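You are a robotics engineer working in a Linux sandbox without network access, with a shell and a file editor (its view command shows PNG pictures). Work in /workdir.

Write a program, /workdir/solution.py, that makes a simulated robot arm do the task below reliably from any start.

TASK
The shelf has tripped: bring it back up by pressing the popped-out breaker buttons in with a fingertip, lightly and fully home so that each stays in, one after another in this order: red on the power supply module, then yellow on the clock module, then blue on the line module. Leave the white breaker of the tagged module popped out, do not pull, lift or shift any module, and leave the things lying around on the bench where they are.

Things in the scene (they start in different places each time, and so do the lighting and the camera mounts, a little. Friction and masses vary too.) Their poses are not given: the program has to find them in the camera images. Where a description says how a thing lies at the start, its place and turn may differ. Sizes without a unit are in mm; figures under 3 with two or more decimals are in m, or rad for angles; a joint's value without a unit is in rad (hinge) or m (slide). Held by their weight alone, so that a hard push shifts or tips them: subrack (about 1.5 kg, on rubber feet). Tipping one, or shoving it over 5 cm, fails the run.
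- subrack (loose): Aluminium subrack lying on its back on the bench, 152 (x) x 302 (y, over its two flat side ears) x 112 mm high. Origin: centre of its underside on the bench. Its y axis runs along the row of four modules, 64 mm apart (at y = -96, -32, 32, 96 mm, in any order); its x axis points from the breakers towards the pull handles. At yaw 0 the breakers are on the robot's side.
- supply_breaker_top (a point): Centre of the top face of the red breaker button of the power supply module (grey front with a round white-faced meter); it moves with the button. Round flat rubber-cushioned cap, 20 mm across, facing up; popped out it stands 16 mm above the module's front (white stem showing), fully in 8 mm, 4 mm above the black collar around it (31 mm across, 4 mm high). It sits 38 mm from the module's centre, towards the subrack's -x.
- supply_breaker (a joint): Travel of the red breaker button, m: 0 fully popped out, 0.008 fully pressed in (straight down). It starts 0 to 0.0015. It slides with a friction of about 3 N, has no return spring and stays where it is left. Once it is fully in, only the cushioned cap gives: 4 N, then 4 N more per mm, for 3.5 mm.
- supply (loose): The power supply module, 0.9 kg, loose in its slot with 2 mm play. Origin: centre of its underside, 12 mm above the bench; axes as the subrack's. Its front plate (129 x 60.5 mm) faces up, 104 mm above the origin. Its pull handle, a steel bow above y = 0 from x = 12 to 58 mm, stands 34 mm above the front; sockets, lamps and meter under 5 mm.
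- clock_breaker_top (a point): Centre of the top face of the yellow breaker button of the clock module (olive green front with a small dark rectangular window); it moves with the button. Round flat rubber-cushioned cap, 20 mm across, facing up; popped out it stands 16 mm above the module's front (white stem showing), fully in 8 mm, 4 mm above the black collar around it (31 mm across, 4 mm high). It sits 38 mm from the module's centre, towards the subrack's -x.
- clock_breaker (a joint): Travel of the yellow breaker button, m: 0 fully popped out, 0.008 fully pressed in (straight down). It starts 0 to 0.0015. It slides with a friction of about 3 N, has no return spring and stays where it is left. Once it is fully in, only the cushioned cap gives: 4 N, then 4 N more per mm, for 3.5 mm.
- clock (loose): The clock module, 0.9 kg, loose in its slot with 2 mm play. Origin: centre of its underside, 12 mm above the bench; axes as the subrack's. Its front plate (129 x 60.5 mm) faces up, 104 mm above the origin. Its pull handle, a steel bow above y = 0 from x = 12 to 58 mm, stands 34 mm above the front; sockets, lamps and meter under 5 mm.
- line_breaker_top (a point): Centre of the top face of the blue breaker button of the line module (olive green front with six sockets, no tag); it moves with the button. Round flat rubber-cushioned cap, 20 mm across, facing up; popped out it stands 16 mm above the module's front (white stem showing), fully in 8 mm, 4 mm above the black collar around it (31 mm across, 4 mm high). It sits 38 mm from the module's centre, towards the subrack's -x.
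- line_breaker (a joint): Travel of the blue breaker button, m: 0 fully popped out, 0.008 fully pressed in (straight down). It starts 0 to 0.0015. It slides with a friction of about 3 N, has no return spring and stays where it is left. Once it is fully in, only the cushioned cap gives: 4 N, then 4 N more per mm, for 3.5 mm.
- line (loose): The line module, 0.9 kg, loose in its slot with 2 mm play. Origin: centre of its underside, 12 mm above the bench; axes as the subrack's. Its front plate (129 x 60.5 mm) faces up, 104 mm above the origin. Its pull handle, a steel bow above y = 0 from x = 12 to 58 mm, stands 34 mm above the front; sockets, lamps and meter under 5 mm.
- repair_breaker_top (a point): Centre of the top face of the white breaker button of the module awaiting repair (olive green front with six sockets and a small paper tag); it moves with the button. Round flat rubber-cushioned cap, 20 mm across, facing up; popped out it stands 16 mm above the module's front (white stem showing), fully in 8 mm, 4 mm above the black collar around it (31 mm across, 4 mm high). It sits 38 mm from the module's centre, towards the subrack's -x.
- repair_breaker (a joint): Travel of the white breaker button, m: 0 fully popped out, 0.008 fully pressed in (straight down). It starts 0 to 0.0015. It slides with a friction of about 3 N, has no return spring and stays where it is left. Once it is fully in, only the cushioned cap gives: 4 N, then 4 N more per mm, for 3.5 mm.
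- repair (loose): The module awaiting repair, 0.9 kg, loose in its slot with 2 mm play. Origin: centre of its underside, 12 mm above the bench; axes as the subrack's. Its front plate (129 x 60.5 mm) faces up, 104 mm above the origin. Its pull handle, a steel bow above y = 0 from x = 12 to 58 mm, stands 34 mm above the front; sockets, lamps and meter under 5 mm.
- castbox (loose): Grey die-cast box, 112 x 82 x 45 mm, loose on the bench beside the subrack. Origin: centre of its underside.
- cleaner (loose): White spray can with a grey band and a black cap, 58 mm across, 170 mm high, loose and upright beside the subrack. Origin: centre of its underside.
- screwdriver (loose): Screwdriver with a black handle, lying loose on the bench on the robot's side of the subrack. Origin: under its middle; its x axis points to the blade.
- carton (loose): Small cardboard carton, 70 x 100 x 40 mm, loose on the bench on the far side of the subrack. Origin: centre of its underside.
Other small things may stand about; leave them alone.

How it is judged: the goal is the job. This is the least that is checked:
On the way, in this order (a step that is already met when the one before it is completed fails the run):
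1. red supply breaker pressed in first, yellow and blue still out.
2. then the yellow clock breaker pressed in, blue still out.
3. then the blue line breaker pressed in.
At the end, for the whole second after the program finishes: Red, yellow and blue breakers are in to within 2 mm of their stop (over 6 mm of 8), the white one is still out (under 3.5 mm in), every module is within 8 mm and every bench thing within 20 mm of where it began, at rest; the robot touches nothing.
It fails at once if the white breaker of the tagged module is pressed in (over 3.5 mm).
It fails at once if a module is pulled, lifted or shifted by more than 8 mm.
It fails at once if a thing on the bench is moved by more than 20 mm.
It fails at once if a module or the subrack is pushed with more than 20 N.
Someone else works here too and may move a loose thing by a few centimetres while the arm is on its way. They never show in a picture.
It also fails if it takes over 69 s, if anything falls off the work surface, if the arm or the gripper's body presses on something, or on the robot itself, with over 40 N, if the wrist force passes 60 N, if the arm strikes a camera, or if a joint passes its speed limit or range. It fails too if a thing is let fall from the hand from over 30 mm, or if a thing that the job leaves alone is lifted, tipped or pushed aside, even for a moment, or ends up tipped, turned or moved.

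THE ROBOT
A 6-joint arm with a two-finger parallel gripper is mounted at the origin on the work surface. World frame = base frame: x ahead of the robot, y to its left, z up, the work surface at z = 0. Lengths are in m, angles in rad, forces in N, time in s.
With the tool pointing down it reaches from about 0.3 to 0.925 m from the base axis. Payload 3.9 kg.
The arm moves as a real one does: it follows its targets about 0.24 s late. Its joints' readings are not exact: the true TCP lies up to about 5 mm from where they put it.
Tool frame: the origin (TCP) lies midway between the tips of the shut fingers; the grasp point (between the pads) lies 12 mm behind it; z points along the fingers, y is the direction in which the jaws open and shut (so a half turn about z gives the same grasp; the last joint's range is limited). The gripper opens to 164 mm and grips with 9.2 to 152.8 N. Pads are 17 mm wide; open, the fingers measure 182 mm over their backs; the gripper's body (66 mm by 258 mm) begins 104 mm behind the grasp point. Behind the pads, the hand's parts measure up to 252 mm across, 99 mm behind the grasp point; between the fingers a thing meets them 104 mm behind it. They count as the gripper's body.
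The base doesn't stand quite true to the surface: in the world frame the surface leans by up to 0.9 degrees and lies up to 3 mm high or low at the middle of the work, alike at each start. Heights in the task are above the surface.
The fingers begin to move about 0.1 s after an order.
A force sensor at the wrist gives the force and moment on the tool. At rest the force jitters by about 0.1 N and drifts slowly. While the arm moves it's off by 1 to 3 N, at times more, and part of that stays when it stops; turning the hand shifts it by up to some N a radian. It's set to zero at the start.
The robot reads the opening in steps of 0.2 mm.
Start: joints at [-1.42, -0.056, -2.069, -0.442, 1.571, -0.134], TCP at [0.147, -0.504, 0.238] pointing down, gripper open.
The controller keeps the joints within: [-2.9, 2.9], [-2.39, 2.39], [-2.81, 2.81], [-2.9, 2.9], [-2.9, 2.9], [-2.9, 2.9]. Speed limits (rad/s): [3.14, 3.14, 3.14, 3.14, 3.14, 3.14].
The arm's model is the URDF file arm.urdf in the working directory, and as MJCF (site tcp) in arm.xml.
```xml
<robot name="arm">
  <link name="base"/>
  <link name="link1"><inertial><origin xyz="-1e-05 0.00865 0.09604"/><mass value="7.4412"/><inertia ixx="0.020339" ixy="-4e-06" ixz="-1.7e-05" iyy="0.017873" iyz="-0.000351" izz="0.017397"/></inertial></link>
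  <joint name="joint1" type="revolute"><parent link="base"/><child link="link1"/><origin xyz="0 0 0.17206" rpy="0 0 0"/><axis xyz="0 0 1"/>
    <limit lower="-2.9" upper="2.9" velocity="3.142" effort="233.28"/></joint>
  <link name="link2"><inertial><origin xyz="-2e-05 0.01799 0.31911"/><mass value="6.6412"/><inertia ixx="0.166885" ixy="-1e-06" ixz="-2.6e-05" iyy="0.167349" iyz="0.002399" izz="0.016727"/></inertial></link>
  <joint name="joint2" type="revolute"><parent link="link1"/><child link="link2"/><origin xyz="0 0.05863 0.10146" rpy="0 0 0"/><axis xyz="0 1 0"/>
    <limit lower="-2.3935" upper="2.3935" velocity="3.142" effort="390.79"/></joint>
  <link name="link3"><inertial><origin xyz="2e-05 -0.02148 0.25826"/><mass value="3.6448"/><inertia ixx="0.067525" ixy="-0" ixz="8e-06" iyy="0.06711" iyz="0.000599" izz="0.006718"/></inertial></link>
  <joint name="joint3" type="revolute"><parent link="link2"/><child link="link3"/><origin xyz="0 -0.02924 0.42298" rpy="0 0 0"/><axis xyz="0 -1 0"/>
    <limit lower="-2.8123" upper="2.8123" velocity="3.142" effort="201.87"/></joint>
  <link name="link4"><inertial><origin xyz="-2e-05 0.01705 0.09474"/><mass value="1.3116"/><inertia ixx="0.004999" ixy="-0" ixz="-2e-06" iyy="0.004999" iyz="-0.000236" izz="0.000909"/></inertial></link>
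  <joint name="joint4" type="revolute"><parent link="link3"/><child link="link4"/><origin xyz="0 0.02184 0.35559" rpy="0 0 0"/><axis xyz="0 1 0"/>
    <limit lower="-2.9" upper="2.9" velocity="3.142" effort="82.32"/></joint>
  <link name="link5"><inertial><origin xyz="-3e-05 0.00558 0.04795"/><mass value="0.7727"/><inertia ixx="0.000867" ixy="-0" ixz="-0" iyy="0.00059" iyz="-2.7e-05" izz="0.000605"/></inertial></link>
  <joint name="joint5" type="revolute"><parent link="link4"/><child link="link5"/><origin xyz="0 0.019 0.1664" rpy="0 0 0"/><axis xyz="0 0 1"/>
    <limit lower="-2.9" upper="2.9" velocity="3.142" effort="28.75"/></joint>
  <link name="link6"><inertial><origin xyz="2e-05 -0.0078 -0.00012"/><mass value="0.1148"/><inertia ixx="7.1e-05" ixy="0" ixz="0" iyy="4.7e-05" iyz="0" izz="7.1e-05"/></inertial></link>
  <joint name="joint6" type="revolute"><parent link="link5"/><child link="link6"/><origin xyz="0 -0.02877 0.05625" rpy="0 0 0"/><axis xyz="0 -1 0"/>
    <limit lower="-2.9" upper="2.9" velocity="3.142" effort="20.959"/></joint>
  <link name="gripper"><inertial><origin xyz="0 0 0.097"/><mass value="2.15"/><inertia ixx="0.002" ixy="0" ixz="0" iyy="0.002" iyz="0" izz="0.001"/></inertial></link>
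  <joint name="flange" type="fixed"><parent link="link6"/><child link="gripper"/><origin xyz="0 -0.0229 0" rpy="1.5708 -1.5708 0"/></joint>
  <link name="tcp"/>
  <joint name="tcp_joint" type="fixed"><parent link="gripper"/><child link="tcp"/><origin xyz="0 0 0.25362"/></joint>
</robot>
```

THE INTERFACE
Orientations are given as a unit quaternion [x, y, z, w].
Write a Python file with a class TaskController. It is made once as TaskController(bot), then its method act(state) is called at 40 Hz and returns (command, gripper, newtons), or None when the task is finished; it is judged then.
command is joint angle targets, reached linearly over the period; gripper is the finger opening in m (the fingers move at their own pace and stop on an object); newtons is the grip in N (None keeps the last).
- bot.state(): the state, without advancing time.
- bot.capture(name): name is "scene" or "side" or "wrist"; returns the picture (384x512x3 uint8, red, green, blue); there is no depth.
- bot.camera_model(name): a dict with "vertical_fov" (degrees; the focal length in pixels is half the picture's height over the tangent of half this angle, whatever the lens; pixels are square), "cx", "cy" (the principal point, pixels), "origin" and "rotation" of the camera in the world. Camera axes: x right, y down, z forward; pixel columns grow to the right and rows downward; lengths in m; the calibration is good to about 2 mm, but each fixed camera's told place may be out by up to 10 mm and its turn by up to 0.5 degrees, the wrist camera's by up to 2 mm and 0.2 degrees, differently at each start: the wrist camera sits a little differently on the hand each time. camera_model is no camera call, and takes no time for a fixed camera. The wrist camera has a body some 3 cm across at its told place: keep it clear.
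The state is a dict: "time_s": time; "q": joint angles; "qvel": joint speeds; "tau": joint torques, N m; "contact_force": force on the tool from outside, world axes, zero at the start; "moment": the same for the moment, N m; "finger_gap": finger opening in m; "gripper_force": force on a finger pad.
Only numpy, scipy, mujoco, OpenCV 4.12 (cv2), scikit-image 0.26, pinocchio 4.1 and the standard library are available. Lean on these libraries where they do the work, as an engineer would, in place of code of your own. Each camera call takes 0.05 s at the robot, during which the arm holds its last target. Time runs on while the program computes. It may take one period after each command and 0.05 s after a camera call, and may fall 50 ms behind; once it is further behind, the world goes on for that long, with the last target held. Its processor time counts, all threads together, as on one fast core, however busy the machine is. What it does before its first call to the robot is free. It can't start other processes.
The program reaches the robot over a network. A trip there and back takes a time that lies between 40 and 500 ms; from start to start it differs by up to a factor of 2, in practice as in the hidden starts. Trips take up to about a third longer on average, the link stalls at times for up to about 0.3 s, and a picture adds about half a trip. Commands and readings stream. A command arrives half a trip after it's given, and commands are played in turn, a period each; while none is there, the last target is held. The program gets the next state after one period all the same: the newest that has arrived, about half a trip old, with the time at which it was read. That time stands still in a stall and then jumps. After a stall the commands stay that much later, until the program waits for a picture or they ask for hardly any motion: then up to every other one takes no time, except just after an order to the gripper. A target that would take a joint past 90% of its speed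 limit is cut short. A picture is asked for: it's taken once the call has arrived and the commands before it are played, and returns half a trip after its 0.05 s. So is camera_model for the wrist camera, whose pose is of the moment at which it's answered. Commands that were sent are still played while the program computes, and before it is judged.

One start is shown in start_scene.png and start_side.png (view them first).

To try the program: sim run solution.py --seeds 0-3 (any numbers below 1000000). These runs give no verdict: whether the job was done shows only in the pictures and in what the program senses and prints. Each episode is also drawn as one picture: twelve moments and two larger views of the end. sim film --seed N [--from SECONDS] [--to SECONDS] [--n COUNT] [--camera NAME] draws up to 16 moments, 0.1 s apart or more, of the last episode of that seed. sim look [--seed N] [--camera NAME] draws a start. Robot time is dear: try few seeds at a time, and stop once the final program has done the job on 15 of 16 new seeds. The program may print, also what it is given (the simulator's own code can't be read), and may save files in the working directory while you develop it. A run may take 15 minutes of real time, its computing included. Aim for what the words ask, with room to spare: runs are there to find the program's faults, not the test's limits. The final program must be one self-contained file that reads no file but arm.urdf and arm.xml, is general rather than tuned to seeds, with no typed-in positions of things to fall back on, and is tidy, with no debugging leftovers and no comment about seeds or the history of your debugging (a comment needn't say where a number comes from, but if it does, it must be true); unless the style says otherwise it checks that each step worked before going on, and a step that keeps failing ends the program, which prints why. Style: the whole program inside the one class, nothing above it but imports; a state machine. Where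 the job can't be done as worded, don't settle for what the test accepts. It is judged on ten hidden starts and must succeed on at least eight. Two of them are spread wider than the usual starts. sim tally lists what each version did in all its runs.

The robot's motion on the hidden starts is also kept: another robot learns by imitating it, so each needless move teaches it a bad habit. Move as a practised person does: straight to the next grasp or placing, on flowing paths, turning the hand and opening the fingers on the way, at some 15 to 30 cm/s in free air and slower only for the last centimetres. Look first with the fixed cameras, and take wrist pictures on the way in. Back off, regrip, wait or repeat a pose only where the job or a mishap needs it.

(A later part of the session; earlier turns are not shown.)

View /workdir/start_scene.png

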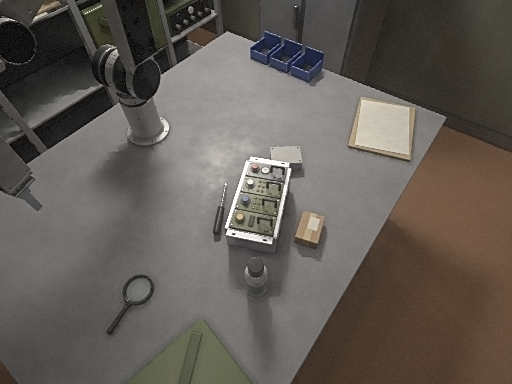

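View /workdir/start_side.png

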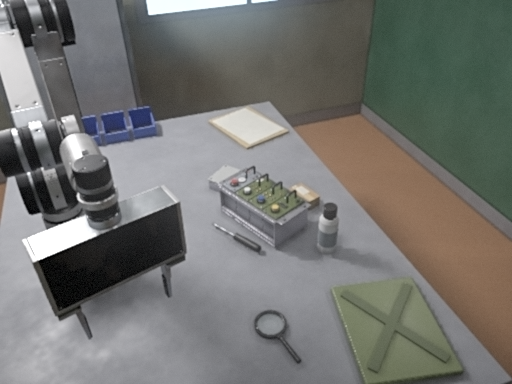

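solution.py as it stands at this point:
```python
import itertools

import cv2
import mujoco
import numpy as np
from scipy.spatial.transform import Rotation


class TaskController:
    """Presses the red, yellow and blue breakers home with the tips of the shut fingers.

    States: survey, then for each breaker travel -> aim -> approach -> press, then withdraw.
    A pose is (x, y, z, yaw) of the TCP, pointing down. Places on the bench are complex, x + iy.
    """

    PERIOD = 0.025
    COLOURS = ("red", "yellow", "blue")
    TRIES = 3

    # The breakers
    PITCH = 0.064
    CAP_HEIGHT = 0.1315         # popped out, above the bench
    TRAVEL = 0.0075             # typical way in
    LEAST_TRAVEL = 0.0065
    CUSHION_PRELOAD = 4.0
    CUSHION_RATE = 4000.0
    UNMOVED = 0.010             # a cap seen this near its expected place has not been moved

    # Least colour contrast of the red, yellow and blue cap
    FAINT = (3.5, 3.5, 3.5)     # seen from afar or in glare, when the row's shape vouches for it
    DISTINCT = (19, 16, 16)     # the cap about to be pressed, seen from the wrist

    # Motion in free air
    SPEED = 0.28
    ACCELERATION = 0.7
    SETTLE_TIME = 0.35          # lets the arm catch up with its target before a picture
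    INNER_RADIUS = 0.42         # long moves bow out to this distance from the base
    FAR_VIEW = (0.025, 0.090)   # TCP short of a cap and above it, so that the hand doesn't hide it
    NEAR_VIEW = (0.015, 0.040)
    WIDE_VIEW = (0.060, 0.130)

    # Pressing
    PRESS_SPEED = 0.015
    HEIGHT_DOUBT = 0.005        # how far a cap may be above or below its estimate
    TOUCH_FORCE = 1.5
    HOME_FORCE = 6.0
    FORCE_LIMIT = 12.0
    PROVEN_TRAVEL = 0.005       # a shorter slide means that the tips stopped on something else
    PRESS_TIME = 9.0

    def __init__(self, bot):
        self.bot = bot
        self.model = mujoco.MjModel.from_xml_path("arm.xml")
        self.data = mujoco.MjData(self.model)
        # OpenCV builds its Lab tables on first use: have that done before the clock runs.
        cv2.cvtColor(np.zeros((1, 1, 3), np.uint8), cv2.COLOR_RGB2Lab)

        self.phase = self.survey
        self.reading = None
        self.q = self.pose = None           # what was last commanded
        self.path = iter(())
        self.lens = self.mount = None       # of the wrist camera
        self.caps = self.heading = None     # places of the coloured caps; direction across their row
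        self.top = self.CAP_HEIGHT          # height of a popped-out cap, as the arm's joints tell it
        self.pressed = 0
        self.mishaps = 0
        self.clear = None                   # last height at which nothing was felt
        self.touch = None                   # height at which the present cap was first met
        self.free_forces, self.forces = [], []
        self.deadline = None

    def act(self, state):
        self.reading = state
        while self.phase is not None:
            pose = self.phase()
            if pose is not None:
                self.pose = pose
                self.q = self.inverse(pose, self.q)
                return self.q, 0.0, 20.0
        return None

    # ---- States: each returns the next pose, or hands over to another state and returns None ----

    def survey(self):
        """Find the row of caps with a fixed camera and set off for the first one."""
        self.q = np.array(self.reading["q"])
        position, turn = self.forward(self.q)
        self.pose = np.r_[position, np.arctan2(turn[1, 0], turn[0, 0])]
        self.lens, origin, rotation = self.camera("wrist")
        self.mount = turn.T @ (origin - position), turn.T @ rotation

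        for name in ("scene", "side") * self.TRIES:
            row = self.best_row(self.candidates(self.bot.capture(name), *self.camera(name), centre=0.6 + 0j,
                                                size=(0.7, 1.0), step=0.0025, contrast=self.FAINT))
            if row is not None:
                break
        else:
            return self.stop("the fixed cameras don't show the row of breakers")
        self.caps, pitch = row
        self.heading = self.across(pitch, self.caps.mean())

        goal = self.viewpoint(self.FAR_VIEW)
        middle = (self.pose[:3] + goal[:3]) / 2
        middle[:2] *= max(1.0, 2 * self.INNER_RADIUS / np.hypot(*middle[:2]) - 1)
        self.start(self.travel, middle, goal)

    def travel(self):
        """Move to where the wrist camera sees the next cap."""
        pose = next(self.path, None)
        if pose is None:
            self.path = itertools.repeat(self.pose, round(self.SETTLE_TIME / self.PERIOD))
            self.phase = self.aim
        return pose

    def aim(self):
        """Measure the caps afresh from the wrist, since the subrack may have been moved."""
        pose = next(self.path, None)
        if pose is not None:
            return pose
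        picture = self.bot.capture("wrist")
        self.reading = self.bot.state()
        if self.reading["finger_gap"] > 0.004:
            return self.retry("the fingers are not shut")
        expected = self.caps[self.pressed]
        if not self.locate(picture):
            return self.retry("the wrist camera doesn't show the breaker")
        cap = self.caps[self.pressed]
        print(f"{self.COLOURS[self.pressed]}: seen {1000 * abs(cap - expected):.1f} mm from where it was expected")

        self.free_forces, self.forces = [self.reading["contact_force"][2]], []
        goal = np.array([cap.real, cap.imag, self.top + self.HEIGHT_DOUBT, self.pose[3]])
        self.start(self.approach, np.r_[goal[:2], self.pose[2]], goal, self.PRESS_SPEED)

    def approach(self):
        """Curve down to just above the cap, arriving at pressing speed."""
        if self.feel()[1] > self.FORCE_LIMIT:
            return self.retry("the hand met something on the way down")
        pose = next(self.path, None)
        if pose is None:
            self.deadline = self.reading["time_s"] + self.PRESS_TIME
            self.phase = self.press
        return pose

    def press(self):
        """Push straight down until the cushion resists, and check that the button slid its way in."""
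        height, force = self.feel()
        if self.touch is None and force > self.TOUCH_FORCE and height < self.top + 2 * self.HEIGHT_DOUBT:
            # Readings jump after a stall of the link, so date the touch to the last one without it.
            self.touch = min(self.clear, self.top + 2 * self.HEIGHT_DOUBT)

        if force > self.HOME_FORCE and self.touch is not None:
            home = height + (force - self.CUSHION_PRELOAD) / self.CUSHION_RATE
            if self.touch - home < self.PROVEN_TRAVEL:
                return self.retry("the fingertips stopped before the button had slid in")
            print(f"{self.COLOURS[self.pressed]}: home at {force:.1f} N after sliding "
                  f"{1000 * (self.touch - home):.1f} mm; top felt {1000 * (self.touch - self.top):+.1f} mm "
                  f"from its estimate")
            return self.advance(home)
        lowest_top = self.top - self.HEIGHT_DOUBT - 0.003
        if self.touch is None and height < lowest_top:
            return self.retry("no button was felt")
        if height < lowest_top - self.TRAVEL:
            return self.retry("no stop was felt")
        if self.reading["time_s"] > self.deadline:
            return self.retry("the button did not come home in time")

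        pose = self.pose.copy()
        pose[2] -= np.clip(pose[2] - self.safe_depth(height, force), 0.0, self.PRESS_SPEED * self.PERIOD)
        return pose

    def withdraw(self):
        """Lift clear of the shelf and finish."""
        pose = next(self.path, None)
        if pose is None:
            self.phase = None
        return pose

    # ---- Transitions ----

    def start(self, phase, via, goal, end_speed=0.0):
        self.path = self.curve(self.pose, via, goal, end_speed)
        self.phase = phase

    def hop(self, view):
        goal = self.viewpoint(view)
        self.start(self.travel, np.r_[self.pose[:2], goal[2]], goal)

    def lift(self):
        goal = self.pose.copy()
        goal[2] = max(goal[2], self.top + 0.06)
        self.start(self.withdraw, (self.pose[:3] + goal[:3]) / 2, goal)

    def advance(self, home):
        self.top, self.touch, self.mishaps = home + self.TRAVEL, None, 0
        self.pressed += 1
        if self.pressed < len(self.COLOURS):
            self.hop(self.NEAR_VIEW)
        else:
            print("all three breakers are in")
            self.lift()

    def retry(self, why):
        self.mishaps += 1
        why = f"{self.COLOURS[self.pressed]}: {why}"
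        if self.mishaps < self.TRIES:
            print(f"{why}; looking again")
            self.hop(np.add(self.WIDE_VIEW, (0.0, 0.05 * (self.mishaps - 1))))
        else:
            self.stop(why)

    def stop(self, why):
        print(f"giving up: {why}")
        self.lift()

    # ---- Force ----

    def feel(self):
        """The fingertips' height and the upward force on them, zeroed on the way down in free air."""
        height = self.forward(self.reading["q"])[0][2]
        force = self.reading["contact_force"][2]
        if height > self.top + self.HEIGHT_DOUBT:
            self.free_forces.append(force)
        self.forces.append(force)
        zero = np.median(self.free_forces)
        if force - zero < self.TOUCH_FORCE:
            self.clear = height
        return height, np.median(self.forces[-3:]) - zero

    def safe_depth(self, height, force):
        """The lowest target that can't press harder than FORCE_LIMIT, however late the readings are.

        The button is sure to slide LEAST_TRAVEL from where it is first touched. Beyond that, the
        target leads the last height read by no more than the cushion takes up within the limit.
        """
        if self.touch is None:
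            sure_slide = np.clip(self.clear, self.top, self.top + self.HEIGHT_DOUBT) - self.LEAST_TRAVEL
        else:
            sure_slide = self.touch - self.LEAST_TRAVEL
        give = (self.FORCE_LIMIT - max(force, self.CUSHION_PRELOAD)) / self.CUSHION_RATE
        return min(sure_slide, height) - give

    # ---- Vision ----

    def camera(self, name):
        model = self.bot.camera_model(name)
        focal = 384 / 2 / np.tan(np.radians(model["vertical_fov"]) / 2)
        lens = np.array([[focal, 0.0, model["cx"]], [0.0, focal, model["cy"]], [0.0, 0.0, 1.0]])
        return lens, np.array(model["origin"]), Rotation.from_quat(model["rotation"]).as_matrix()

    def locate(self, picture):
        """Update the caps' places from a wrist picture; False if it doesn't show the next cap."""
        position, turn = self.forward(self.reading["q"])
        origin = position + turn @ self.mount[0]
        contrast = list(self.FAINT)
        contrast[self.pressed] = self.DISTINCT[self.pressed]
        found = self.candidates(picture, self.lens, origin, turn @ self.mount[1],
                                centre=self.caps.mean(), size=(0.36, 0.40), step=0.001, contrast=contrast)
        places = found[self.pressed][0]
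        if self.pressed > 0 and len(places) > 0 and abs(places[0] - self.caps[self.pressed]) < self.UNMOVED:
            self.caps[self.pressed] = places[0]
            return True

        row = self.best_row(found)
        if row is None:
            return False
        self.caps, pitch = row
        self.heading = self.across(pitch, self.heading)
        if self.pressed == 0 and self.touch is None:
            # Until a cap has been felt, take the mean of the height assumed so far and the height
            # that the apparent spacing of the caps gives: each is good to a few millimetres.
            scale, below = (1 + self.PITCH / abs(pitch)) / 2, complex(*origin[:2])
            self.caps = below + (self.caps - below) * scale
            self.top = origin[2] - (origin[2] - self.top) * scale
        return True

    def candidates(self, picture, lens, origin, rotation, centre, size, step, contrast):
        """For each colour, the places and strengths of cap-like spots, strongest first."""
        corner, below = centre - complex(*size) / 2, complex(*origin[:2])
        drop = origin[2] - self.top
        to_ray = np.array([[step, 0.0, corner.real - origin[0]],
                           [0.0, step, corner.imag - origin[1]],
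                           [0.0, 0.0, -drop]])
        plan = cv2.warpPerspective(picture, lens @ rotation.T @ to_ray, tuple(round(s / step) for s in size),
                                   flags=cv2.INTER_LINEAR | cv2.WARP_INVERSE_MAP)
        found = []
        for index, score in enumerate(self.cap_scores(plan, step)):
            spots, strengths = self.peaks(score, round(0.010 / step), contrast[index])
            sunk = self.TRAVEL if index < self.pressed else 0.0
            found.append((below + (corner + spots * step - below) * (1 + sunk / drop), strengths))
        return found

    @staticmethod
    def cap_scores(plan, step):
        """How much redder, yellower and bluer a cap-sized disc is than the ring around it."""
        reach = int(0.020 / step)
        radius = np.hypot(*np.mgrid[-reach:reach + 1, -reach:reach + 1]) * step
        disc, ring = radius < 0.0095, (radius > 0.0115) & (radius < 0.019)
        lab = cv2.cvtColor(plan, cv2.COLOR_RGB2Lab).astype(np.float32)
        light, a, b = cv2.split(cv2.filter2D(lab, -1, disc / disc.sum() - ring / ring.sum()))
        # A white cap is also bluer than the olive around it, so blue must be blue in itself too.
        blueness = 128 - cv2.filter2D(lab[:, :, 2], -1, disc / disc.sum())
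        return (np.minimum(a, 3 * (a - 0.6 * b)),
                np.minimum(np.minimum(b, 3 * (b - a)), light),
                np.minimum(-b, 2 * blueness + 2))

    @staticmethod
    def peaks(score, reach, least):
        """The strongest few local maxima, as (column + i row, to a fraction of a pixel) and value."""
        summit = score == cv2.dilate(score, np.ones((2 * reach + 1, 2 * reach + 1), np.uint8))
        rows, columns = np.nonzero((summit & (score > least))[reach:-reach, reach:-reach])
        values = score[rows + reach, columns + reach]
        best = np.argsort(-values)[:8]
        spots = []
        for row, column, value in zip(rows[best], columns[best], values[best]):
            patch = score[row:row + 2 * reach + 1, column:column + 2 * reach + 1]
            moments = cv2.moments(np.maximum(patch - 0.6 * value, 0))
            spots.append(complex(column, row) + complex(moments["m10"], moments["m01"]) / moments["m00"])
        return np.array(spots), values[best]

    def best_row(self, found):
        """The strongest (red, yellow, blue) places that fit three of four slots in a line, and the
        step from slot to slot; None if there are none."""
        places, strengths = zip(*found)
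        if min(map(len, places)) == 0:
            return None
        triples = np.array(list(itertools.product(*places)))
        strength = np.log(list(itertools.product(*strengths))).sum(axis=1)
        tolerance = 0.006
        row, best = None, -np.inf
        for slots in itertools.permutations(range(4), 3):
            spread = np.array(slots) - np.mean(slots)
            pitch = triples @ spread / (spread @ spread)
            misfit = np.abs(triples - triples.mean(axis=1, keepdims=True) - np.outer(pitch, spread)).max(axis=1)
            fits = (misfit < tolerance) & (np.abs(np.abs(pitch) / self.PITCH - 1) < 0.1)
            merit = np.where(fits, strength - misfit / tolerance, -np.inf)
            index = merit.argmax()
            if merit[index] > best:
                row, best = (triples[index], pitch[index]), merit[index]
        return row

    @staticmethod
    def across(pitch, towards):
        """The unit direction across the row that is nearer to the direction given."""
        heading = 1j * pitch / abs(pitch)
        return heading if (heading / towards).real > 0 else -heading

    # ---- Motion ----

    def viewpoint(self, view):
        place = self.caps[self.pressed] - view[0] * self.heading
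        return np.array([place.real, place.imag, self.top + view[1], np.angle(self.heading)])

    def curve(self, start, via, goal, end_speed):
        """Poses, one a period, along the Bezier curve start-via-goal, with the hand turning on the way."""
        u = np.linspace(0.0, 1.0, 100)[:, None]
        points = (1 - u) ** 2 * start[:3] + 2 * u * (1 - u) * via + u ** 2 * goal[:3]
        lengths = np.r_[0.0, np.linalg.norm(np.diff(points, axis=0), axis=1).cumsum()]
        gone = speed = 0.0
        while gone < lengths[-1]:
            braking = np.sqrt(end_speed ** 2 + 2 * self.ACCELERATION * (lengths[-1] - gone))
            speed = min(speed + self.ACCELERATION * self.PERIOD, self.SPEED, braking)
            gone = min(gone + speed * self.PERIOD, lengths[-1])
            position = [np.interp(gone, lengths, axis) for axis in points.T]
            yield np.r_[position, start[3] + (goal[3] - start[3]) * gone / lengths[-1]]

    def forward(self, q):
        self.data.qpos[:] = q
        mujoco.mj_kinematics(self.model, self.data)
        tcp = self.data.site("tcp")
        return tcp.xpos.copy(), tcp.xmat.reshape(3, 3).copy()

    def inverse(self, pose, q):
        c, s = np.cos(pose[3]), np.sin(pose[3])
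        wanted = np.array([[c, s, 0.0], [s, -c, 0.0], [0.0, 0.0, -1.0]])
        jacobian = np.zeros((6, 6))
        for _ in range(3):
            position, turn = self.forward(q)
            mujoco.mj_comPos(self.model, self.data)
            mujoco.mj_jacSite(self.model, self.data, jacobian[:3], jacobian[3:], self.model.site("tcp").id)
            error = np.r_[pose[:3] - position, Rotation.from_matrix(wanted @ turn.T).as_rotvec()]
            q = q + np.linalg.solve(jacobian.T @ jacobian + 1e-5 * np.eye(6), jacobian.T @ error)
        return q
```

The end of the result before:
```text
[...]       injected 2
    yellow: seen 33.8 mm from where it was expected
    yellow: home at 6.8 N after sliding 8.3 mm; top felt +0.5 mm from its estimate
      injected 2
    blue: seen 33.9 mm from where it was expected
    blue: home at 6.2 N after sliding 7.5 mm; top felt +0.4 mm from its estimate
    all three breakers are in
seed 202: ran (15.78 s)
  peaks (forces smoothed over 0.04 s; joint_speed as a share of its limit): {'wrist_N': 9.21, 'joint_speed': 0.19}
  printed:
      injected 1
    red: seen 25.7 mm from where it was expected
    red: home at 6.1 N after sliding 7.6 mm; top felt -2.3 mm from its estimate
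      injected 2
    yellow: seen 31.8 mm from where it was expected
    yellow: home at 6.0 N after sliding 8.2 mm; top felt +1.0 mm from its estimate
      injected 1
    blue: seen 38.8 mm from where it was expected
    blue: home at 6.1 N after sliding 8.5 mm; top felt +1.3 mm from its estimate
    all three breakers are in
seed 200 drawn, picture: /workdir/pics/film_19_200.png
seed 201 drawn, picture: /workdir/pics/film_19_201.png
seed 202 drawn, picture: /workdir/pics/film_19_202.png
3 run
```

```bash
cd /workdir; (sed 's/^class TaskController/class Base/' solution.py; cat <<'E'
class TaskController(Base):
    seen=-1;missed=False
    def viewpoint(s,view):
        if s.pressed>s.seen:
            s.seen=s.pressed
            s.caps=s.caps+(0.065,0.04,0)[s.pressed]*s.heading
        return super().viewpoint(view)
    def locate(s,p):
        r=super().locate(p)
        if r and s.pressed==2 and not s.missed:
            s.missed=True; s.caps[2]-=0.024*s.heading
        return r
E
) > dbg.py; sim run dbg.py --seeds 203-204
```

```text
seed 203: ran (22.57 s)
  peaks (forces smoothed over 0.04 s; joint_speed as a share of its limit): {'wrist_N': 10.16, 'joint_speed': 0.22}
  printed:
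    red: the wrist camera doesn't show the breaker; looking again
    red: seen 80.2 mm from where it was expected
    red: home at 6.2 N after sliding 7.9 mm; top felt +1.8 mm from its estimate
    yellow: the wrist camera doesn't show the breaker; looking again
    yellow: seen 39.5 mm from where it was expected
    yellow: home at 6.0 N after sliding 7.0 mm; top felt -0.7 mm from its estimate
    blue: seen 22.0 mm from where it was expected
    blue: no button was felt; looking again
    blue: seen 17.7 mm from where it was expected
    blue: home at 6.5 N after sliding 7.0 mm; top felt -0.7 mm from its estimate
    all three breakers are in
seed 204: ran (25.11 s)
  peaks (forces smoothed over 0.04 s; joint_speed as a share of its limit): {'wrist_N': 9.77, 'joint_speed': 0.25}
  printed:
    red: the wrist camera doesn't show the breaker; looking again
    red: seen 71.7 mm from where it was expected
    red: home at 6.2 N after sliding 7.2 mm; top felt -2.8 mm from its estimate
    yellow: the wrist camera doesn't show the breaker; looking again
    yellow: seen 41.6 mm from where it was expected
    yellow: home at 6.1 N after sliding 8.3 mm; top felt +1.2 mm from its estimate
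    blue: seen 20.9 mm from where it was expected
    blue: no button was felt; looking again
    blue: seen 21.6 mm from where it was expected
    blue: home at 6.1 N after sliding 8.1 mm; top felt -0.0 mm from its estimate
    all three breakers are in
seed 203 drawn, picture: /workdir/pics/film_21_203.png
seed 204 drawn, picture: /workdir/pics/film_21_204.png
2 run
```

```bash
cd /workdir; sed -i 's/^        self.free_forces, self.forces = \[self.reading\["contact_force"\]\[2\]\], \[\]/&\n        self.clear = self.pose[2]/' solution.py; rm -f data/b_*; (sed 's/^class TaskController/class Base/' solution.py; cat <<'E'
import time
class TaskController(Base):
    def locate(s,p):
        c,t,h=s.caps.copy(),s.top,s.heading
        super().locate(s.bot.capture('wrist')); late=s.caps[s.pressed]
        s.caps,s.top,s.heading=c,t,h
        r=super().locate(p); print('  early-late mm',np.round(1e3*(s.caps[s.pressed]-late)/s.heading,1))
        return r
    def advance(s,home):
        cv2.imwrite('data/b_%d_%d.png'%(int(abs(s.mount[0][0])*1e9)%1000+id(s)%1000*1000,s.pressed),s.bot.capture('wrist')[180:240,205:285,::-1])
        return super().advance(home)
E
) > dbg.py; sim run dbg.py --seeds 205-207; python -c "
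import cv2,glob,numpy as np
I=[cv2.resize(cv2.imread(f),None,fx=6,fy=6,interpolation=2) for f in sorted(glob.glob('data/b_*'))]
cv2.imwrite('o.png',np.vstack([np.hstack(I[i:i+3]) for i in range(0,len(I),3)]))"
```

View /workdir/o.png

```text
seed 205: ran (20.55 s)
  peaks (forces smoothed over 0.04 s; joint_speed as a share of its limit): {'wrist_N': 10.71, 'joint_speed': 0.2}
  printed:
      early-late mm (5.6+8.9j)
    red: seen 10.8 mm from where it was expected
    red: home at 6.2 N after sliding 8.1 mm; top felt -0.1 mm from its estimate
      early-late mm (-0.6+2.3j)
    yellow: seen 7.8 mm from where it was expected
    yellow: home at 6.0 N after sliding 7.4 mm; top felt +0.2 mm from its estimate
      early-late mm (-0.5-2.7j)
    blue: seen 10.9 mm from where it was expected
    blue: home at 6.1 N after sliding 6.9 mm; top felt -1.1 mm from its estimate
    all three breakers are in
seed 206: ran (17.52 s)
  peaks (forces smoothed over 0.04 s; joint_speed as a share of its limit): {'wrist_N': 9.8, 'joint_speed': 0.19}
  printed:
      early-late mm (2+1.5j)
    red: seen 5.9 mm from where it was expected
    red: home at 6.0 N after sliding 7.9 mm; top felt -1.1 mm from its estimate
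      early-late mm (-0.5+2.4j)
    yellow: seen 3.0 mm from where it was expected
    yellow: home at 6.1 N after sliding 7.9 mm; top felt +1.0 mm from its estimate
      early-late mm (-1+2.1j)
    blue: seen 3.4 mm from where it was expected
    blue: home at 6.0 N after sliding 7.3 mm; top felt +0.0 mm from its estimate
    all three breakers are in
seed 207: ran (20.62 s)
  peaks (forces smoothed over 0.04 s; joint_speed as a share of its limit): {'wrist_N': 10.43, 'joint_speed': 0.2}
  printed:
      early-late mm (1.2+3j)
    red: seen 8.8 mm from where it was expected
    red: home at 6.0 N after sliding 7.3 mm; top felt -2.4 mm from its estimate
      early-late mm (-0.9-2.6j)
    yellow: seen 4.6 mm from where it was expected
    yellow: home at 6.2 N after sliding 8.4 mm; top felt +0.8 mm from its estimate
      early-late mm (-0.2+3.1j)
    blue: seen 1.7 mm from where it was expected
    blue: home at 6.2 N after sliding 8.1 mm; top felt +0.8 mm from its estimate
    all three breakers are in
seed 205 drawn, picture: /workdir/pics/film_24_205.png
seed 206 drawn, picture: /workdir/pics/film_24_206.png
seed 207 drawn, picture: /workdir/pics/film_24_207.png
3 run
```

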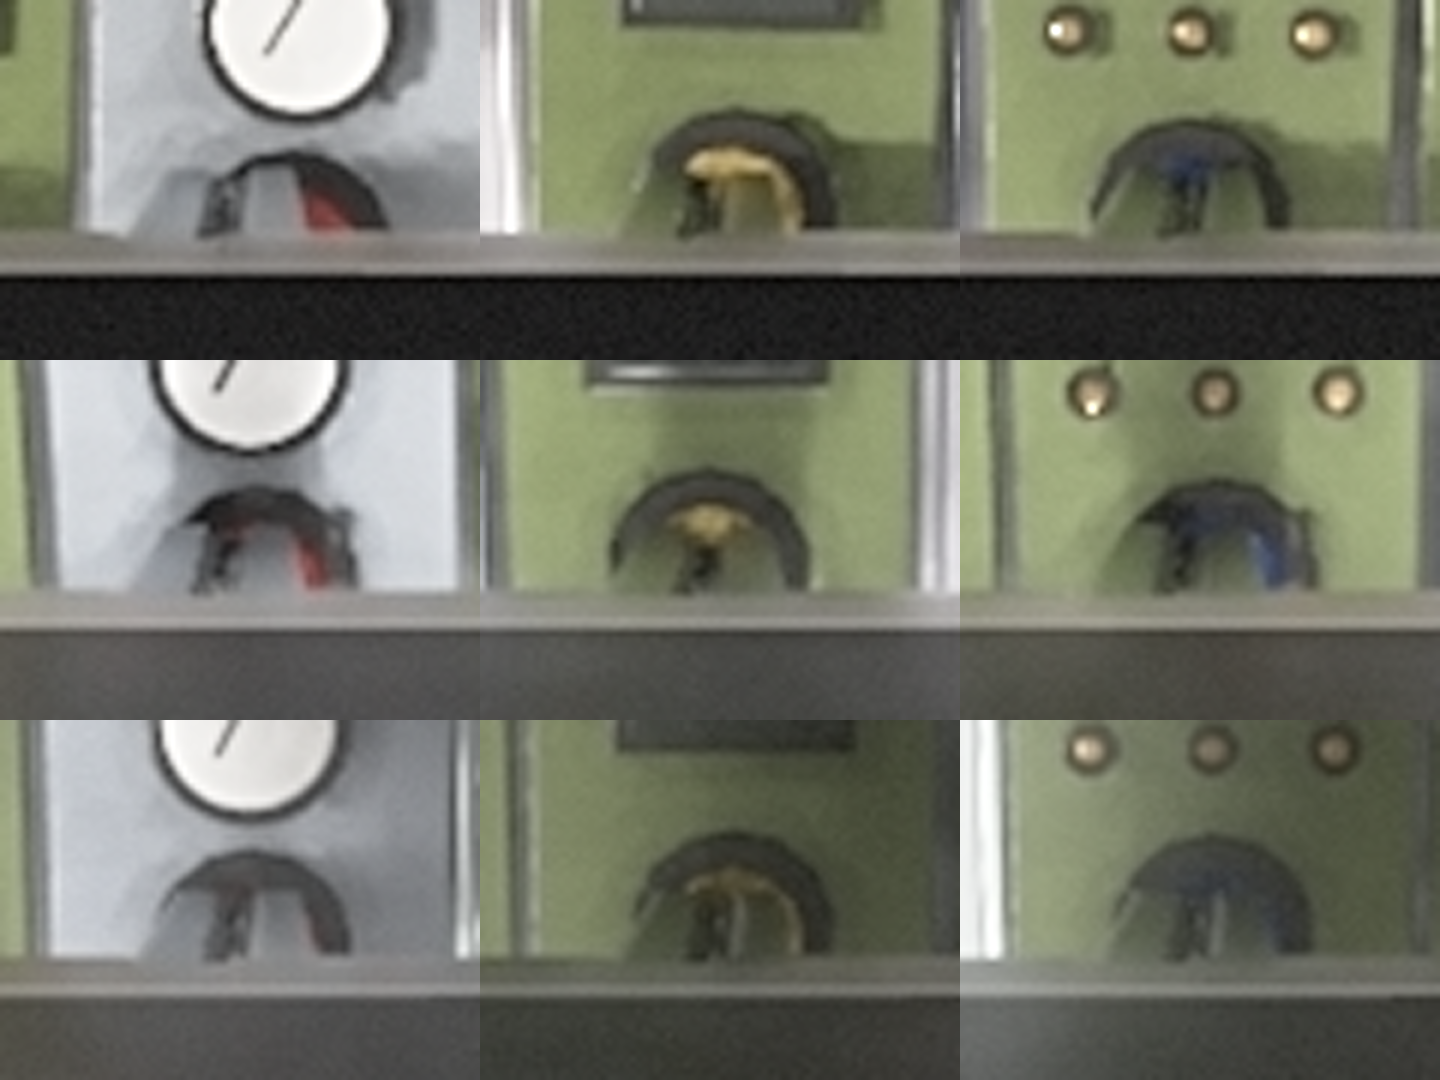

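```bash
cd /workdir; python - <<'E'
s=open('solution.py').read()
def rep(a,b):
    global s
    assert s.count(a)==1,a
    s=s.replace(a,b)
rep('''    SETTLE_TIME = 0.35          # lets the arm catch up with its target before a picture
''','''    ARRIVED = 0.006             # read this near its goal, the arm settles while a picture is asked for
    ARRIVAL_TIME = 3.0
''')
rep('''            self.path = itertools.repeat(self.pose, round(self.SETTLE_TIME / self.PERIOD))
''','''            self.deadline = self.reading["time_s"] + self.ARRIVAL_TIME
''')
rep('''        pose = next(self.path, None)
        if pose is not None:
            return pose
        picture''','''        if np.linalg.norm(self.forward(self.reading["q"])[0] - self.pose[:3]) > self.ARRIVED:
            if self.reading["time_s"] > self.deadline:
                return self.retry("the arm did not reach its viewpoint")
            return self.pose
        picture''')
open('solution.py','w').write(s)
E
(sed 's/^class TaskController/class Base/' solution.py; sed -n '/^import time/,$p' dbg.py) > d2.py; mv d2.py dbg.py; rm data/b_*; sim run dbg.py --seeds 205-207 | grep -e seed -e early -e peaks; python -c "
import cv2,glob,numpy as np
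I=[cv2.resize(cv2.imread(f),None,fx=5,fy=5,interpolation=2) for f in sorted(glob.glob('data/b_*'))]
cv2.imwrite('o.png',np.vstack([np.hstack(I[i:i+3]) for i in range(0,len(I),3)]))"; cat solution.py
```

View /workdir/o.png

```text
seed 205: ran (21.71 s)
  peaks (forces smoothed over 0.04 s; joint_speed as a share of its limit): {'wrist_N': 10.72, 'joint_speed': 0.2}
      early-late mm (0.3+0.5j)
      early-late mm (-0+0.4j)
      early-late mm (-0.1-0.3j)
seed 206: ran (17.82 s)
  peaks (forces smoothed over 0.04 s; joint_speed as a share of its limit): {'wrist_N': 9.79, 'joint_speed': 0.19}
      early-late mm (0.7+0.7j)
      early-late mm (-0.2+1j)
      early-late mm (-0.3+0.9j)
seed 207: ran (21.41 s)
  peaks (forces smoothed over 0.04 s; joint_speed as a share of its limit): {'wrist_N': 10.67, 'joint_speed': 0.2}
      early-late mm (0.1+0.5j)
      early-late mm (-0.1-0.4j)
      early-late mm (-0+0.5j)
seed 205 drawn, picture: /workdir/pics/film_27_205.png
seed 206 drawn, picture: /workdir/pics/film_27_206.png
seed 207 drawn, picture: /workdir/pics/film_27_207.png
import itertools

import cv2
import mujoco
import numpy as np
from scipy.spatial.transform import Rotation


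class TaskController:
    """Presses the red, yellow and blue breakers home with the tips of the shut fingers.

    States: survey, then for each breaker travel -> aim -> approach -> press, then withdraw.
    A pose is (x, y, z, yaw) of the TCP, pointing down. Places on the bench are complex, x + iy.
    """

    PERIOD = 0.025
    COLOURS = ("red", "yellow", "blue")
    TRIES = 3

    # The breakers
    PITCH = 0.064
    CAP_HEIGHT = 0.1315         # popped out, above the bench
    TRAVEL = 0.0075             # typical way in
    LEAST_TRAVEL = 0.0065
    CUSHION_PRELOAD = 4.0
    CUSHION_RATE = 4000.0
    UNMOVED = 0.010             # a cap seen this near its expected place has not been moved

    # Least colour contrast of the red, yellow and blue cap
    FAINT = (3.5, 3.5, 3.5)     # seen from afar or in glare, when the row's shape vouches for it
    DISTINCT = (19, 16, 16)     # the cap about to be pressed, seen from the wrist

    # Motion in free air
    SPEED = 0.28
    ACCELERATION = 0.7
    ARRIVED = 0.006             # read this near its goal, the arm settles while a picture is asked for
    ARRIVAL_TIME = 3.0
    INNER_RADIUS = 0.42         # long moves bow out to this distance from the base
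    FAR_VIEW = (0.025, 0.090)   # TCP short of a cap and above it, so that the hand doesn't hide it
    NEAR_VIEW = (0.015, 0.040)
    WIDE_VIEW = (0.060, 0.130)

    # Pressing
    PRESS_SPEED = 0.015
    HEIGHT_DOUBT = 0.005        # how far a cap may be above or below its estimate
    TOUCH_FORCE = 1.5
    HOME_FORCE = 6.0
    FORCE_LIMIT = 12.0
    PROVEN_TRAVEL = 0.005       # a shorter slide means that the tips stopped on something else
    PRESS_TIME = 9.0

    def __init__(self, bot):
        self.bot = bot
        self.model = mujoco.MjModel.from_xml_path("arm.xml")
        self.data = mujoco.MjData(self.model)
        # OpenCV builds its Lab tables on first use: have that done before the clock runs.
        cv2.cvtColor(np.zeros((1, 1, 3), np.uint8), cv2.COLOR_RGB2Lab)

        self.phase = self.survey
        self.reading = None
        self.q = self.pose = None           # what was last commanded
        self.path = iter(())
        self.lens = self.mount = None       # of the wrist camera
        self.caps = self.heading = None     # places of the coloured caps; direction across their row
        self.top = self.CAP_HEIGHT          # height of a popped-out cap, as the arm's joints tell it
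        self.pressed = 0
        self.mishaps = 0
        self.clear = None                   # last height at which nothing was felt
        self.touch = None                   # height at which the present cap was first met
        self.free_forces, self.forces = [], []
        self.deadline = None

    def act(self, state):
        self.reading = state
        while self.phase is not None:
            pose = self.phase()
            if pose is not None:
                self.pose = pose
                self.q = self.inverse(pose, self.q)
                return self.q, 0.0, 20.0
        return None

    # ---- States: each returns the next pose, or hands over to another state and returns None ----

    def survey(self):
        """Find the row of caps with a fixed camera and set off for the first one."""
        self.q = np.array(self.reading["q"])
        position, turn = self.forward(self.q)
        self.pose = np.r_[position, np.arctan2(turn[1, 0], turn[0, 0])]
        self.lens, origin, rotation = self.camera("wrist")
        self.mount = turn.T @ (origin - position), turn.T @ rotation

        for name in ("scene", "side") * self.TRIES:
            row = self.best_row(self.candidates(self.bot.capture(name), *self.camera(name), centre=0.6 + 0j,
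                                                size=(0.7, 1.0), step=0.0025, contrast=self.FAINT))
            if row is not None:
                break
        else:
            return self.stop("the fixed cameras don't show the row of breakers")
        self.caps, pitch = row
        self.heading = self.across(pitch, self.caps.mean())

        goal = self.viewpoint(self.FAR_VIEW)
        middle = (self.pose[:3] + goal[:3]) / 2
        middle[:2] *= max(1.0, 2 * self.INNER_RADIUS / np.hypot(*middle[:2]) - 1)
        self.start(self.travel, middle, goal)

    def travel(self):
        """Move to where the wrist camera sees the next cap."""
        pose = next(self.path, None)
        if pose is None:
            self.deadline = self.reading["time_s"] + self.ARRIVAL_TIME
            self.phase = self.aim
        return pose

    def aim(self):
        """Measure the caps afresh from the wrist, since the subrack may have been moved."""
        if np.linalg.norm(self.forward(self.reading["q"])[0] - self.pose[:3]) > self.ARRIVED:
            if self.reading["time_s"] > self.deadline:
                return self.retry("the arm did not reach its viewpoint")
            return self.pose
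        picture = self.bot.capture("wrist")
        self.reading = self.bot.state()
        if self.reading["finger_gap"] > 0.004:
            return self.retry("the fingers are not shut")
        expected = self.caps[self.pressed]
        if not self.locate(picture):
            return self.retry("the wrist camera doesn't show the breaker")
        cap = self.caps[self.pressed]
        print(f"{self.COLOURS[self.pressed]}: seen {1000 * abs(cap - expected):.1f} mm from where it was expected")

        self.free_forces, self.forces = [self.reading["contact_force"][2]], []
        self.clear = self.pose[2]
        goal = np.array([cap.real, cap.imag, self.top + self.HEIGHT_DOUBT, self.pose[3]])
        self.start(self.approach, np.r_[goal[:2], self.pose[2]], goal, self.PRESS_SPEED)

    def approach(self):
        """Curve down to just above the cap, arriving at pressing speed."""
        if self.feel()[1] > self.FORCE_LIMIT:
            return self.retry("the hand met something on the way down")
        pose = next(self.path, None)
        if pose is None:
            self.deadline = self.reading["time_s"] + self.PRESS_TIME
            self.phase = self.press
        return pose

    def press(self):
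        """Push straight down until the cushion resists, and check that the button slid its way in."""
        height, force = self.feel()
        if self.touch is None and force > self.TOUCH_FORCE and height < self.top + 2 * self.HEIGHT_DOUBT:
            # Readings jump after a stall of the link, so date the touch to the last one without it.
            self.touch = min(self.clear, self.top + 2 * self.HEIGHT_DOUBT)

        if force > self.HOME_FORCE and self.touch is not None:
            home = height + (force - self.CUSHION_PRELOAD) / self.CUSHION_RATE
            if self.touch - home < self.PROVEN_TRAVEL:
                return self.retry("the fingertips stopped before the button had slid in")
            print(f"{self.COLOURS[self.pressed]}: home at {force:.1f} N after sliding "
                  f"{1000 * (self.touch - home):.1f} mm; top felt {1000 * (self.touch - self.top):+.1f} mm "
                  f"from its estimate")
            return self.advance(home)
        lowest_top = self.top - self.HEIGHT_DOUBT - 0.003
        if self.touch is None and height < lowest_top:
            return self.retry("no button was felt")
        if height < lowest_top - self.TRAVEL:
            return self.retry("no stop was felt")
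        if self.reading["time_s"] > self.deadline:
            return self.retry("the button did not come home in time")

        pose = self.pose.copy()
        pose[2] -= np.clip(pose[2] - self.safe_depth(height, force), 0.0, self.PRESS_SPEED * self.PERIOD)
        return pose

    def withdraw(self):
        """Lift clear of the shelf and finish."""
        pose = next(self.path, None)
        if pose is None:
            self.phase = None
        return pose

    # ---- Transitions ----

    def start(self, phase, via, goal, end_speed=0.0):
        self.path = self.curve(self.pose, via, goal, end_speed)
        self.phase = phase

    def hop(self, view):
        goal = self.viewpoint(view)
        self.start(self.travel, np.r_[self.pose[:2], goal[2]], goal)

    def lift(self):
        goal = self.pose.copy()
        goal[2] = max(goal[2], self.top + 0.06)
        self.start(self.withdraw, (self.pose[:3] + goal[:3]) / 2, goal)

    def advance(self, home):
        self.top, self.touch, self.mishaps = home + self.TRAVEL, None, 0
        self.pressed += 1
        if self.pressed < len(self.COLOURS):
            self.hop(self.NEAR_VIEW)
        else:
            print("all three breakers are in")
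            self.lift()

    def retry(self, why):
        self.mishaps += 1
        why = f"{self.COLOURS[self.pressed]}: {why}"
        if self.mishaps < self.TRIES:
            print(f"{why}; looking again")
            self.hop(np.add(self.WIDE_VIEW, (0.0, 0.05 * (self.mishaps - 1))))
        else:
            self.stop(why)

    def stop(self, why):
        print(f"giving up: {why}")
        self.lift()

    # ---- Force ----

    def feel(self):
        """The fingertips' height and the upward force on them, zeroed on the way down in free air."""
        height = self.forward(self.reading["q"])[0][2]
        force = self.reading["contact_force"][2]
        if height > self.top + self.HEIGHT_DOUBT:
            self.free_forces.append(force)
        self.forces.append(force)
        zero = np.median(self.free_forces)
        if force - zero < self.TOUCH_FORCE:
            self.clear = height
        return height, np.median(self.forces[-3:]) - zero

    def safe_depth(self, height, force):
        """The lowest target that can't press harder than FORCE_LIMIT, however late the readings are.

        The button is sure to slide LEAST_TRAVEL from where it is first touched. Beyond that, the
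        target leads the last height read by no more than the cushion takes up within the limit.
        """
        if self.touch is None:
            sure_slide = np.clip(self.clear, self.top, self.top + self.HEIGHT_DOUBT) - self.LEAST_TRAVEL
        else:
            sure_slide = self.touch - self.LEAST_TRAVEL
        give = (self.FORCE_LIMIT - max(force, self.CUSHION_PRELOAD)) / self.CUSHION_RATE
        return min(sure_slide, height) - give

    # ---- Vision ----

    def camera(self, name):
        model = self.bot.camera_model(name)
        focal = 384 / 2 / np.tan(np.radians(model["vertical_fov"]) / 2)
        lens = np.array([[focal, 0.0, model["cx"]], [0.0, focal, model["cy"]], [0.0, 0.0, 1.0]])
        return lens, np.array(model["origin"]), Rotation.from_quat(model["rotation"]).as_matrix()

    def locate(self, picture):
        """Update the caps' places from a wrist picture; False if it doesn't show the next cap."""
        position, turn = self.forward(self.reading["q"])
        origin = position + turn @ self.mount[0]
        contrast = list(self.FAINT)
        contrast[self.pressed] = self.DISTINCT[self.pressed]
        found = self.candidates(picture, self.lens, origin, turn @ self.mount[1],
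                                centre=self.caps.mean(), size=(0.36, 0.40), step=0.001, contrast=contrast)
        places = found[self.pressed][0]
        if self.pressed > 0 and len(places) > 0 and abs(places[0] - self.caps[self.pressed]) < self.UNMOVED:
            self.caps[self.pressed] = places[0]
            return True

        row = self.best_row(found)
        if row is None:
            return False
        self.caps, pitch = row
        self.heading = self.across(pitch, self.heading)
        if self.pressed == 0 and self.touch is None:
            # Until a cap has been felt, take the mean of the height assumed so far and the height
            # that the apparent spacing of the caps gives: each is good to a few millimetres.
            scale, below = (1 + self.PITCH / abs(pitch)) / 2, complex(*origin[:2])
            self.caps = below + (self.caps - below) * scale
            self.top = origin[2] - (origin[2] - self.top) * scale
        return True

    def candidates(self, picture, lens, origin, rotation, centre, size, step, contrast):
        """For each colour, the places and strengths of cap-like spots, strongest first."""
        corner, below = centre - complex(*size) / 2, complex(*origin[:2])
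        drop = origin[2] - self.top
        to_ray = np.array([[step, 0.0, corner.real - origin[0]],
                           [0.0, step, corner.imag - origin[1]],
                           [0.0, 0.0, -drop]])
        plan = cv2.warpPerspective(picture, lens @ rotation.T @ to_ray, tuple(round(s / step) for s in size),
                                   flags=cv2.INTER_LINEAR | cv2.WARP_INVERSE_MAP)
        found = []
        for index, score in enumerate(self.cap_scores(plan, step)):
            spots, strengths = self.peaks(score, round(0.010 / step), contrast[index])
            sunk = self.TRAVEL if index < self.pressed else 0.0
            found.append((below + (corner + spots * step - below) * (1 + sunk / drop), strengths))
        return found

    @staticmethod
    def cap_scores(plan, step):
        """How much redder, yellower and bluer a cap-sized disc is than the ring around it."""
        reach = int(0.020 / step)
        radius = np.hypot(*np.mgrid[-reach:reach + 1, -reach:reach + 1]) * step
        disc, ring = radius < 0.0095, (radius > 0.0115) & (radius < 0.019)
        lab = cv2.cvtColor(plan, cv2.COLOR_RGB2Lab).astype(np.float32)
        light, a, b = cv2.split(cv2.filter2D(lab, -1, disc / disc.sum() - ring / ring.sum()))
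        # A white cap is also bluer than the olive around it, so blue must be blue in itself too.
        blueness = 128 - cv2.filter2D(lab[:, :, 2], -1, disc / disc.sum())
        return (np.minimum(a, 3 * (a - 0.6 * b)),
                np.minimum(np.minimum(b, 3 * (b - a)), light),
                np.minimum(-b, 2 * blueness + 2))

    @staticmethod
    def peaks(score, reach, least):
        """The strongest few local maxima, as (column + i row, to a fraction of a pixel) and value."""
        summit = score == cv2.dilate(score, np.ones((2 * reach + 1, 2 * reach + 1), np.uint8))
        rows, columns = np.nonzero((summit & (score > least))[reach:-reach, reach:-reach])
        values = score[rows + reach, columns + reach]
        best = np.argsort(-values)[:8]
        spots = []
        for row, column, value in zip(rows[best], columns[best], values[best]):
            patch = score[row:row + 2 * reach + 1, column:column + 2 * reach + 1]
            moments = cv2.moments(np.maximum(patch - 0.6 * value, 0))
            spots.append(complex(column, row) + complex(moments["m10"], moments["m01"]) / moments["m00"])
        return np.array(spots), values[best]

    def best_row(self, found):
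        """The strongest (red, yellow, blue) places that fit three of four slots in a line, and the
        step from slot to slot; None if there are none."""
        places, strengths = zip(*found)
        if min(map(len, places)) == 0:
            return None
        triples = np.array(list(itertools.product(*places)))
        strength = np.log(list(itertools.product(*strengths))).sum(axis=1)
        tolerance = 0.006
        row, best = None, -np.inf
        for slots in itertools.permutations(range(4), 3):
            spread = np.array(slots) - np.mean(slots)
            pitch = triples @ spread / (spread @ spread)
            misfit = np.abs(triples - triples.mean(axis=1, keepdims=True) - np.outer(pitch, spread)).max(axis=1)
            fits = (misfit < tolerance) & (np.abs(np.abs(pitch) / self.PITCH - 1) < 0.1)
            merit = np.where(fits, strength - misfit / tolerance, -np.inf)
            index = merit.argmax()
            if merit[index] > best:
                row, best = (triples[index], pitch[index]), merit[index]
        return row

    @staticmethod
    def across(pitch, towards):
        """The unit direction across the row that is nearer to the direction given."""
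        heading = 1j * pitch / abs(pitch)
        return heading if (heading / towards).real > 0 else -heading

    # ---- Motion ----

    def viewpoint(self, view):
        place = self.caps[self.pressed] - view[0] * self.heading
        return np.array([place.real, place.imag, self.top + view[1], np.angle(self.heading)])

    def curve(self, start, via, goal, end_speed):
        """Poses, one a period, along the Bezier curve start-via-goal, with the hand turning on the way."""
        u = np.linspace(0.0, 1.0, 100)[:, None]
        points = (1 - u) ** 2 * start[:3] + 2 * u * (1 - u) * via + u ** 2 * goal[:3]
        lengths = np.r_[0.0, np.linalg.norm(np.diff(points, axis=0), axis=1).cumsum()]
        gone = speed = 0.0
        while gone < lengths[-1]:
            braking = np.sqrt(end_speed ** 2 + 2 * self.ACCELERATION * (lengths[-1] - gone))
            speed = min(speed + self.ACCELERATION * self.PERIOD, self.SPEED, braking)
            gone = min(gone + speed * self.PERIOD, lengths[-1])
            position = [np.interp(gone, lengths, axis) for axis in points.T]
            yield np.r_[position, start[3] + (goal[3] - start[3]) * gone / lengths[-1]]

    def forward(self, q):
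        self.data.qpos[:] = q
        mujoco.mj_kinematics(self.model, self.data)
        tcp = self.data.site("tcp")
        return tcp.xpos.copy(), tcp.xmat.reshape(3, 3).copy()

    def inverse(self, pose, q):
        c, s = np.cos(pose[3]), np.sin(pose[3])
        wanted = np.array([[c, s, 0.0], [s, -c, 0.0], [0.0, 0.0, -1.0]])
        jacobian = np.zeros((6, 6))
        for _ in range(3):
            position, turn = self.forward(q)
            mujoco.mj_comPos(self.model, self.data)
            mujoco.mj_jacSite(self.model, self.data, jacobian[:3], jacobian[3:], self.model.site("tcp").id)
            error = np.r_[pose[:3] - position, Rotation.from_matrix(wanted @ turn.T).as_rotvec()]
            q = q + np.linalg.solve(jacobian.T @ jacobian + 1e-5 * np.eye(6), jacobian.T @ error)
        return q
```

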